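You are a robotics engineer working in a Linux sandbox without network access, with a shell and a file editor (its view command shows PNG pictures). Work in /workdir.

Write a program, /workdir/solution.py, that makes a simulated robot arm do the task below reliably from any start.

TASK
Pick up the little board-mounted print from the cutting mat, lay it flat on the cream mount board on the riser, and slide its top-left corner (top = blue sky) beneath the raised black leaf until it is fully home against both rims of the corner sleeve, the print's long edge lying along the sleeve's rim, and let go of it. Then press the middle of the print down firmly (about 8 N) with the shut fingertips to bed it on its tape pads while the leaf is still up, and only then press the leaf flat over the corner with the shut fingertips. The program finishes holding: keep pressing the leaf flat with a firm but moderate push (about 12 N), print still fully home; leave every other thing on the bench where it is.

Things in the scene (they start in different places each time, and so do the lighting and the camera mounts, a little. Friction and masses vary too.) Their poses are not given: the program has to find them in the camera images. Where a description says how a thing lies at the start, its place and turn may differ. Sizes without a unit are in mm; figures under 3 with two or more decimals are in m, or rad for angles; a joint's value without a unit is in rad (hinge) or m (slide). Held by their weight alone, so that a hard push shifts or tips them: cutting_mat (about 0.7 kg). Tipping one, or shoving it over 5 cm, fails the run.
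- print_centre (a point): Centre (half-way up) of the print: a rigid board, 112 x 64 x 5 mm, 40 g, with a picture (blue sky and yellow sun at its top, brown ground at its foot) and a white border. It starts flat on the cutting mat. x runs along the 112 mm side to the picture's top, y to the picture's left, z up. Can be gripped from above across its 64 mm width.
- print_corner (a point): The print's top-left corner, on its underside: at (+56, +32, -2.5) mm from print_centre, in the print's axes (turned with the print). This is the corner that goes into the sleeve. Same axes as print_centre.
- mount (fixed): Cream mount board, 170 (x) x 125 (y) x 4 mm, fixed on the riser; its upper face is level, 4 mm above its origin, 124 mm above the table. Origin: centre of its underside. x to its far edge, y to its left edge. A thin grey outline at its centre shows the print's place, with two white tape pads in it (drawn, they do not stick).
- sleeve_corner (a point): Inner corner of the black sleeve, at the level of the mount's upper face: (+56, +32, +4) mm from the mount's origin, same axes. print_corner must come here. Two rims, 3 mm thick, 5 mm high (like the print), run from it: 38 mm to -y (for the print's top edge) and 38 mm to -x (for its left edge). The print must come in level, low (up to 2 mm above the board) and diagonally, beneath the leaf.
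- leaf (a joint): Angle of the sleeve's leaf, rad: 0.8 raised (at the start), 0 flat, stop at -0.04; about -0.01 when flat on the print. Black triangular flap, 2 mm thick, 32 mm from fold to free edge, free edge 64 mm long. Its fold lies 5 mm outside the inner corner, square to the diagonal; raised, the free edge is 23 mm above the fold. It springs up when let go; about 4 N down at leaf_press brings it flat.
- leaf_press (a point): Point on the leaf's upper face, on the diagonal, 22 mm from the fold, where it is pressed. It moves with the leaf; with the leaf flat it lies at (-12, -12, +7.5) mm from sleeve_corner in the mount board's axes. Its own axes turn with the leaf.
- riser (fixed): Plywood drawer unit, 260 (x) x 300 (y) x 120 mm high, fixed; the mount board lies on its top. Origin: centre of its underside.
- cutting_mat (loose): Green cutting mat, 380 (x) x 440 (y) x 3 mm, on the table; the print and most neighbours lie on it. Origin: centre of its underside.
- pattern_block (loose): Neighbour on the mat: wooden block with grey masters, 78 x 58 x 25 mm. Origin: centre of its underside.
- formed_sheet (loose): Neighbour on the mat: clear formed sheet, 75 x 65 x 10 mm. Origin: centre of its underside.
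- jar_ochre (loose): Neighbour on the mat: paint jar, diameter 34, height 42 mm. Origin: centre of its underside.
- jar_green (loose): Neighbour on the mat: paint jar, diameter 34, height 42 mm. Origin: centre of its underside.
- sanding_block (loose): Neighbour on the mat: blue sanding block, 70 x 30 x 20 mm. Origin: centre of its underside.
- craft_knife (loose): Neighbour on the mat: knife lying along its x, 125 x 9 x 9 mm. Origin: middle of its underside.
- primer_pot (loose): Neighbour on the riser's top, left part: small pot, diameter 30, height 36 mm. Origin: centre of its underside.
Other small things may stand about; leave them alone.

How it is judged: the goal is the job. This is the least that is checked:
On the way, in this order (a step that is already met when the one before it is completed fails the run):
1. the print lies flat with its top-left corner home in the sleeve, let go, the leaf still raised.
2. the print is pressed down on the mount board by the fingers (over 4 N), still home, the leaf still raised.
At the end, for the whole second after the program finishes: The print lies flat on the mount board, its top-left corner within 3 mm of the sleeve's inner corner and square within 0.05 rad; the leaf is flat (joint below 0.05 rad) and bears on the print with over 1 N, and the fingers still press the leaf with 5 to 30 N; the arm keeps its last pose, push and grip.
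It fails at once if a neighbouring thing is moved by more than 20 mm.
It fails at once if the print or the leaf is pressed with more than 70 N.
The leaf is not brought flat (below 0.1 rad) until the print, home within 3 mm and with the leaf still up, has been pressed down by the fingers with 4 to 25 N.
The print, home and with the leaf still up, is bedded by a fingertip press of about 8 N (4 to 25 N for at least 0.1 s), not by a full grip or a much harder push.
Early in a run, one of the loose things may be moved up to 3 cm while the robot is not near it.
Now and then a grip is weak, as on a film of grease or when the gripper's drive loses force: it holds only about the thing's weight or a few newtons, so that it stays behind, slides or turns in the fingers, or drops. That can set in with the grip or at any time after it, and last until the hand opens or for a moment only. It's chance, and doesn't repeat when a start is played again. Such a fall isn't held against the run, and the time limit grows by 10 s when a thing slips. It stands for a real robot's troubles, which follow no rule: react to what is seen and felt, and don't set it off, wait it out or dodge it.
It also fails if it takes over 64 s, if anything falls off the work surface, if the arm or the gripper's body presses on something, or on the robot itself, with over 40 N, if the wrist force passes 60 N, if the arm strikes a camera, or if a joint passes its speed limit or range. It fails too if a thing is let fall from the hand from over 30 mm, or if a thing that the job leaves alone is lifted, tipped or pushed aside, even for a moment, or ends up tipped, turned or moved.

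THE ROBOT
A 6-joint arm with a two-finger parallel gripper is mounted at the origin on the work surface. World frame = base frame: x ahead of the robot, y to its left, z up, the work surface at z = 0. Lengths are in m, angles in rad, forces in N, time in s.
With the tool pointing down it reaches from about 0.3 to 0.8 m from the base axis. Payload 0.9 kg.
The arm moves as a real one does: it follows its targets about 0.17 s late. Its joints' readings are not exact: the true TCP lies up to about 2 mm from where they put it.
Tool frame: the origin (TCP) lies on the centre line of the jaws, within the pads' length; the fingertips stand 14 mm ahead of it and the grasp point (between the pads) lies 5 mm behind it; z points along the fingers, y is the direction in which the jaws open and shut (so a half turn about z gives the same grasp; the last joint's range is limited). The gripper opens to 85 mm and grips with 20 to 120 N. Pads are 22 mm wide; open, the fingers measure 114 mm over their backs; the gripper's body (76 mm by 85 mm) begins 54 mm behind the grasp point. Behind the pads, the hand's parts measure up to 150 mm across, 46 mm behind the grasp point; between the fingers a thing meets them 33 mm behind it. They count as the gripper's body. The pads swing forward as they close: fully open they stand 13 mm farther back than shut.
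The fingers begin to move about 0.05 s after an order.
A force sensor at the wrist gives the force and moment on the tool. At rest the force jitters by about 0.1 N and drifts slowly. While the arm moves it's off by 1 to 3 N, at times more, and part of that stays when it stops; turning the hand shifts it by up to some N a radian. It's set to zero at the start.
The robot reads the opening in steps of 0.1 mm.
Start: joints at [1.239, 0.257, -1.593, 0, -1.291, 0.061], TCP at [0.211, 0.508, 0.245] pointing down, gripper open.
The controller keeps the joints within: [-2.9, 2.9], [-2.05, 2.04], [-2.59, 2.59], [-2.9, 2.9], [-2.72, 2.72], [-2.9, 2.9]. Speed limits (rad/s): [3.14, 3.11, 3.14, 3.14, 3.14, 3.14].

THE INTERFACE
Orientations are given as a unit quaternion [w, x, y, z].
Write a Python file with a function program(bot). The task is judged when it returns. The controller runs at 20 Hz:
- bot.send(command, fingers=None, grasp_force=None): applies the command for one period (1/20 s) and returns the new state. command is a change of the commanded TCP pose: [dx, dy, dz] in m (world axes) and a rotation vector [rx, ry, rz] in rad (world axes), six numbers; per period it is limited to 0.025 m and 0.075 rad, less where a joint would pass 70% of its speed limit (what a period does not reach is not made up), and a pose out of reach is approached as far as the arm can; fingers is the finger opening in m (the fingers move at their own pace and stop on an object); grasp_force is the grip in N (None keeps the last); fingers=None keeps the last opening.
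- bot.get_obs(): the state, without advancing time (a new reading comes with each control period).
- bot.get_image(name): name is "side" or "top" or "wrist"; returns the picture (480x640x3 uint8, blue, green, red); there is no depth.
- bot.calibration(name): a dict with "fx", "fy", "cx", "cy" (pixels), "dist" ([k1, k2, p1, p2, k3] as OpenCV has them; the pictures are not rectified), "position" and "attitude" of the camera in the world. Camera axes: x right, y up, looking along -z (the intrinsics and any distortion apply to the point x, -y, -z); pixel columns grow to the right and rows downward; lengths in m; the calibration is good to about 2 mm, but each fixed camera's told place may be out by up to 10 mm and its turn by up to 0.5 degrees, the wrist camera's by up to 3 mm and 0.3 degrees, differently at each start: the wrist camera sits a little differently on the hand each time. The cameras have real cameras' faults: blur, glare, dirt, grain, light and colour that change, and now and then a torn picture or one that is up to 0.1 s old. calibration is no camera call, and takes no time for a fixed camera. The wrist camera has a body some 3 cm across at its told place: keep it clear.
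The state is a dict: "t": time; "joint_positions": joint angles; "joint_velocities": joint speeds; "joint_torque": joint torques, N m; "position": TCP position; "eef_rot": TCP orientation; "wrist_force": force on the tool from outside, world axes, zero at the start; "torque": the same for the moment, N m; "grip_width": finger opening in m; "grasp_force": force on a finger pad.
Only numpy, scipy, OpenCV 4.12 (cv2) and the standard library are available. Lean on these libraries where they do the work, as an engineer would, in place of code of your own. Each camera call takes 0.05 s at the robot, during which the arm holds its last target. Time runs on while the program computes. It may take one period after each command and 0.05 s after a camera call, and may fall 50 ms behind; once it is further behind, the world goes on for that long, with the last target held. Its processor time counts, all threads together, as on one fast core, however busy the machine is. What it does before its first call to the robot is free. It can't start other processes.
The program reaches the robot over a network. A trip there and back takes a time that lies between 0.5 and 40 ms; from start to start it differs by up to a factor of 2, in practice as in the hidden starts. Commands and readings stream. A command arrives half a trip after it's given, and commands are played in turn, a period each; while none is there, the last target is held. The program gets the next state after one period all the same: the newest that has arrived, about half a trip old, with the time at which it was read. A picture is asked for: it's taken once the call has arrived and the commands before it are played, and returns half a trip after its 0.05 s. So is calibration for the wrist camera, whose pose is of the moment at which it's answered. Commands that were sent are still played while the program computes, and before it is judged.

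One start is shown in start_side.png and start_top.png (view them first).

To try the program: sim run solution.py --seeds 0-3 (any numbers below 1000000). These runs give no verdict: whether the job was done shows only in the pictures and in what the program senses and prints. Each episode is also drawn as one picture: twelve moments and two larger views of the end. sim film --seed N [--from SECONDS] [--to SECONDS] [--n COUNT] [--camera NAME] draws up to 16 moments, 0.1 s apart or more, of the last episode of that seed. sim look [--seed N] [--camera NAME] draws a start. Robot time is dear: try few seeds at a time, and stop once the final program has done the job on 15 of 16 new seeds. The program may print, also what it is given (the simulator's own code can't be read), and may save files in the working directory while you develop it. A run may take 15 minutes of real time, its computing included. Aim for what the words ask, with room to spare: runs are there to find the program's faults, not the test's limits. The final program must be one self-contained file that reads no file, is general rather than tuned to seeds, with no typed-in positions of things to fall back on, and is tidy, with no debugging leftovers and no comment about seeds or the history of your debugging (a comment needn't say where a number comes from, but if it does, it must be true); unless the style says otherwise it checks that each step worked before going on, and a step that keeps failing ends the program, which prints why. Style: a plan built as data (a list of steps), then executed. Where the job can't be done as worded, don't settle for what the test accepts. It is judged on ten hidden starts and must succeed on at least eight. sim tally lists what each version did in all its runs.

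View /workdir/start_side.png

View /workdir/start_top.png

```bash
cd /workdir; ls -la; sim --help; sim run --help; sim look --help; sim film --help; nproc; python3 -V
```

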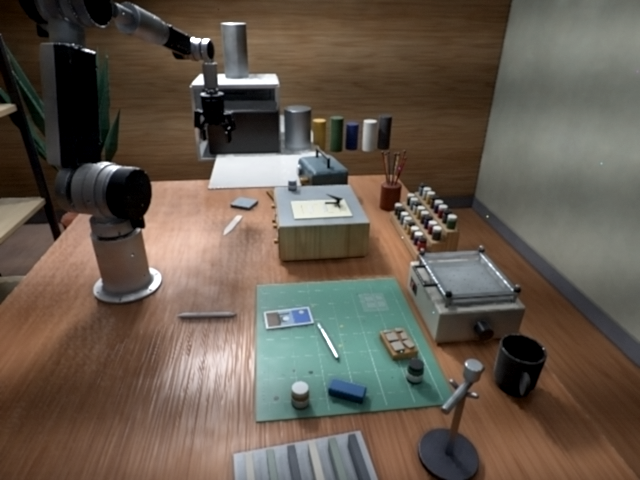

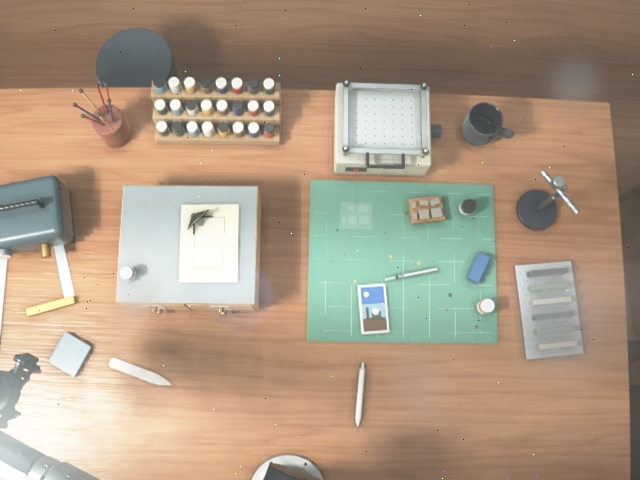

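```text
total 684
drwxr-xr-x  3 agent agent   4096 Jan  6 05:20 .
drwxr-xr-x 23 root  root    4096 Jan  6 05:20 ..
drwxr-xr-x  2 agent agent   4096 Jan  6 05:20 pics
-rw-r--r--  1 agent agent 376197 Jan  1  1970 start_side.png
-rw-r--r--  1 agent agent 310283 Jan  1  1970 start_top.png
usage: sim [-h] {run,look,film,tally} ...

positional arguments:
  {run,look,film,tally}

options:
  -h, --help            show this help message and exit
usage: sim run [-h] [--seeds SEEDS] [--film] program

positional arguments:
  program

options:
  -h, --help     show this help message and exit
  --seeds SEEDS
  --film
usage: sim look [-h] [--seed SEED] [--camera CAMERA]

options:
  -h, --help       show this help message and exit
  --seed SEED
  --camera CAMERA
usage: sim film [-h] [--seed SEED] [--from START] [--to STOP] [--n N]
                [--camera CAMERA]

options:
  -h, --help       show this help message and exit
  --seed SEED
  --from START
  --to STOP
  --n N
  --camera CAMERA
4
Python 3.13.15
```

```bash
cd /workdir; for s in 1 2 3 4 5 6; do sim look --seed $s --camera top; done; sim look --seed 1 --camera wrist; ls pics; sim tally; python3 -c "import cv2,scipy,numpy;print(cv2.__version__,scipy.__version__,numpy.__version__)"
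```

```text
picture: /workdir/pics/look_1.png
picture: /workdir/pics/look_2.png
picture: /workdir/pics/look_3.png
picture: /workdir/pics/look_4.png
picture: /workdir/pics/look_5.png
picture: /workdir/pics/look_6.png
picture: /workdir/pics/look_7.png
look_1.png
look_2.png
look_3.png
look_4.png
look_5.png
look_6.png
look_7.png
no runs yet
4.12.0 1.16.1 2.3.5
```

```bash
cd /workdir; python3 -c "
import cv2,numpy as np
I=[cv2.imread(f'pics/look_{i}.png') for i in range(1,7)]
print([i.shape for i in I])
cv2.imwrite('m.png',np.vstack([np.hstack(I[:3]),np.hstack(I[3:])]))"
```

View /workdir/m.png

View /workdir/pics/look_7.png

```text
[(480, 640, 3), (480, 640, 3), (480, 640, 3), (480, 640, 3), (480, 640, 3), (480, 640, 3)]
```

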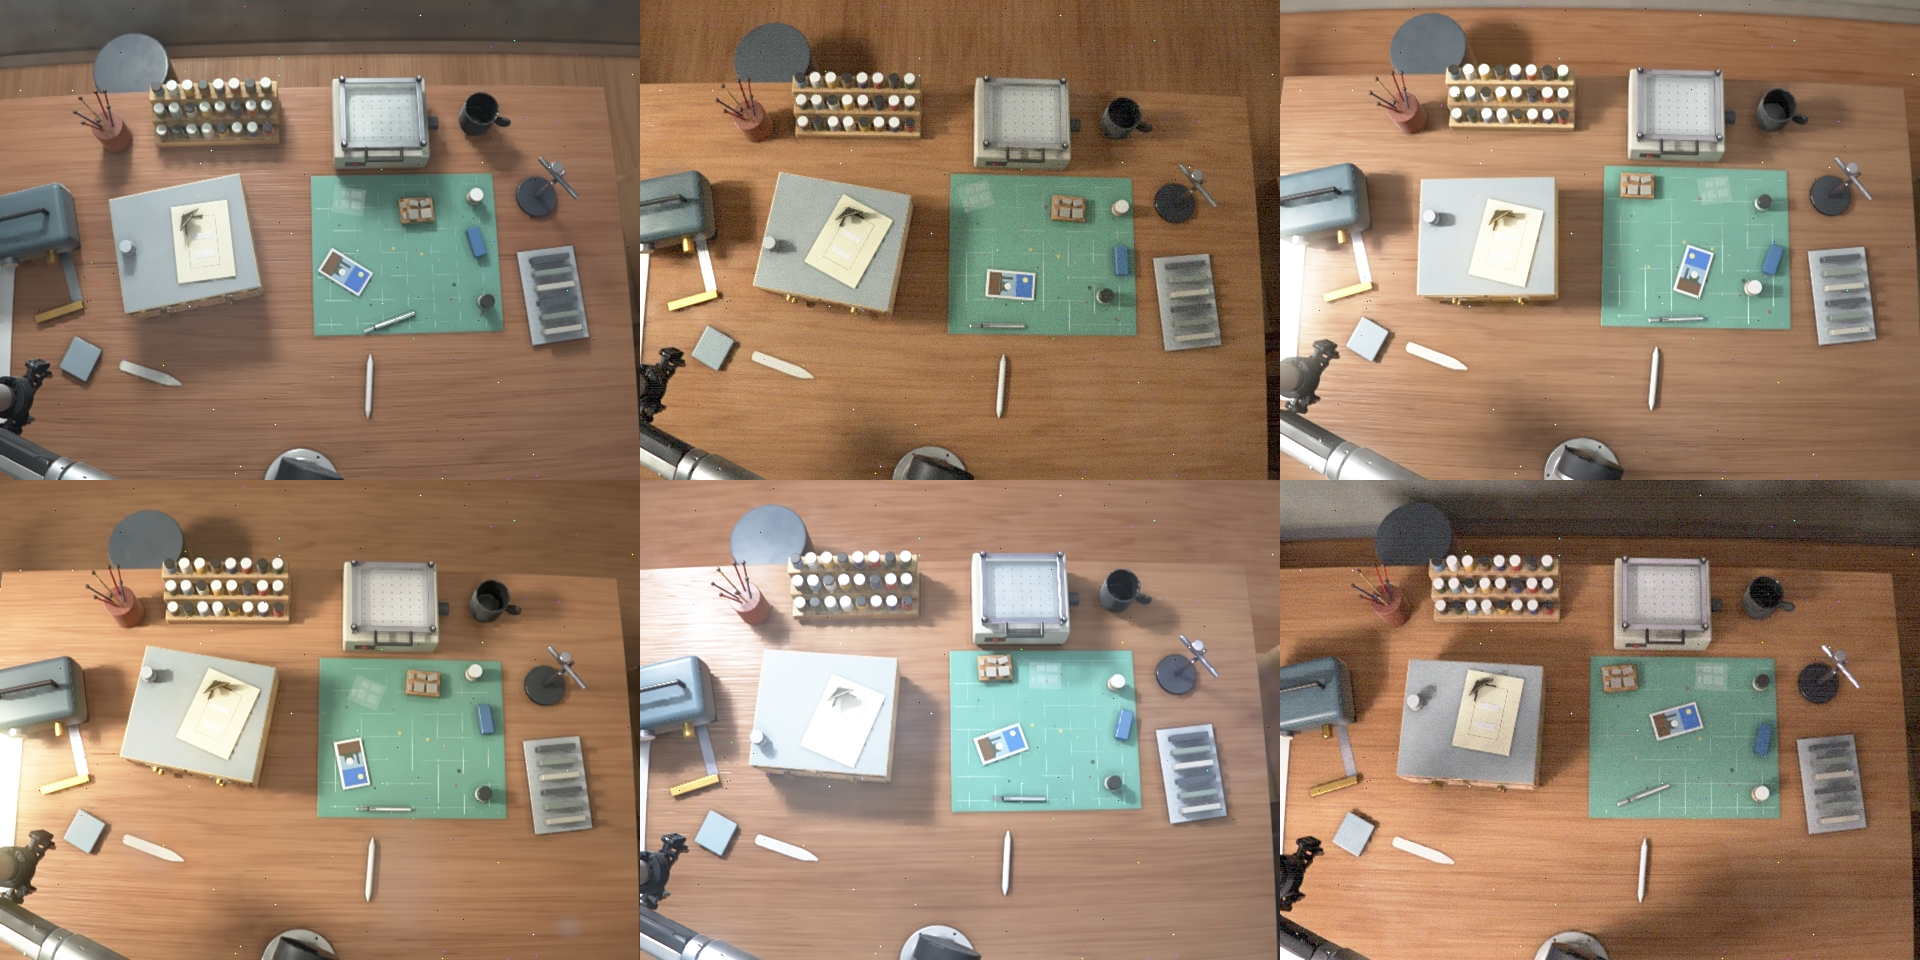

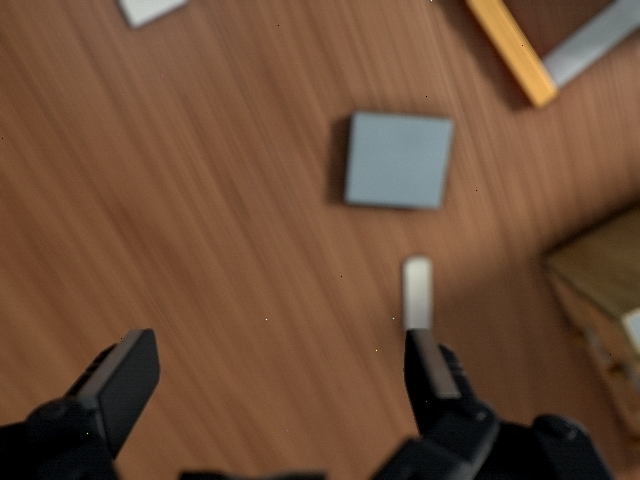

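```bash
cd /workdir; mkdir -p d; cat > probe.py <<'E'
import numpy as np, cv2, pickle, os, time
from scipy.spatial.transform import Rotation as Ro
def program(bot):
    np.set_printoptions(precision=4,suppress=True)
    o=bot.get_obs(); print(o)
    out={}
    for n in ['top','side','wrist']:
        c=bot.calibration(n); print(n,c); out[n]=(bot.get_image(n),c)
    R=Ro.from_quat(o['eef_rot'],scalar_first=True); print(R.as_matrix())
    c=out['wrist'][1]
    print(R.inv().apply(np.array(c['position'])-o['position']))
    print((R.inv()*Ro.from_quat(c['attitude'],scalar_first=True)).as_matrix())
    pickle.dump(out,open('d/p_%d.pkl'%int(time.time()*10),'wb'))
    print(os.getcwd())
E
sim run probe.py --seeds 1; ls d
```

```text
seed 1: ran (1.56 s)
  peaks (forces smoothed over 0.04 s; joint_speed as a share of its limit): {'wrist_N': 0.08, 'joint_speed': 0.0}
  printed:
    {'t': 0.0, 'joint_positions': array([ 1.2386,  0.2577, -1.594 ,  0.0001, -1.2911,  0.0606]), 'joint_velocities': array([-0.0003,  0.0002, -0.0015,  0.0001,  0.0019,  0.0015]), 'joint_torque': array([  0.0053, -20.6635,  16.7525,  -0.5769,   0.005 ,   0.0064]), 'position': array([0.2104, 0.5079, 0.2447]), 'eef_rot': array([ 0.0003,  0.8315,  0.5555, -0.0005]), 'wrist_force': array([0., 0., 0.]), 'torque': array([0.0103, 0.0069, 0.0039]), 'grasp_force': 0.0, 'grip_width': 0.085376}
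    top {'fx': 676.6, 'fy': 676.6, 'cx': 313.0, 'cy': 246.1, 'dist': array([-0.1741,  0.    ,  0.    ,  0.    ,  0.    ]), 'position': array([ 0.2362, -0.0276,  1.5532]), 'attitude': array([-0.6966, -0.0704,  0.066 ,  0.711 ])}
    side {'fx': 439.52, 'fy': 439.52, 'cx': 319.5, 'cy': 239.5, 'dist': array([-0.05,  0.06,  0.  ,  0.  ,  0.  ]), 'position': array([ 0.3722, -1.0195,  0.6547]), 'attitude': array([ 0.8586,  0.5053, -0.0324, -0.0804])}
    wrist {'fx': 433.71, 'fy': 433.22, 'cx': 323.03, 'cy': 239.6, 'dist': array([-0.0546,  0.0603,  0.0001,  0.0009, -0.0196]), 'position': array([0.2546, 0.5804, 0.3736]), 'attitude': array([ 0.9674, -0.1615,  0.0316, -0.1925])}
    [[ 0.3828  0.9238 -0.0004]
     [ 0.9238 -0.3828 -0.001 ]
     [-0.0011  0.     -1.    ]]
    [ 0.0838  0.0131 -0.1289]
    [[ 0.0001  0.9462  0.3236]
     [ 1.      0.0003 -0.001 ]
     [-0.001   0.3236 -0.9462]]
    /workdir
1 run
p_17992129322.pkl
```

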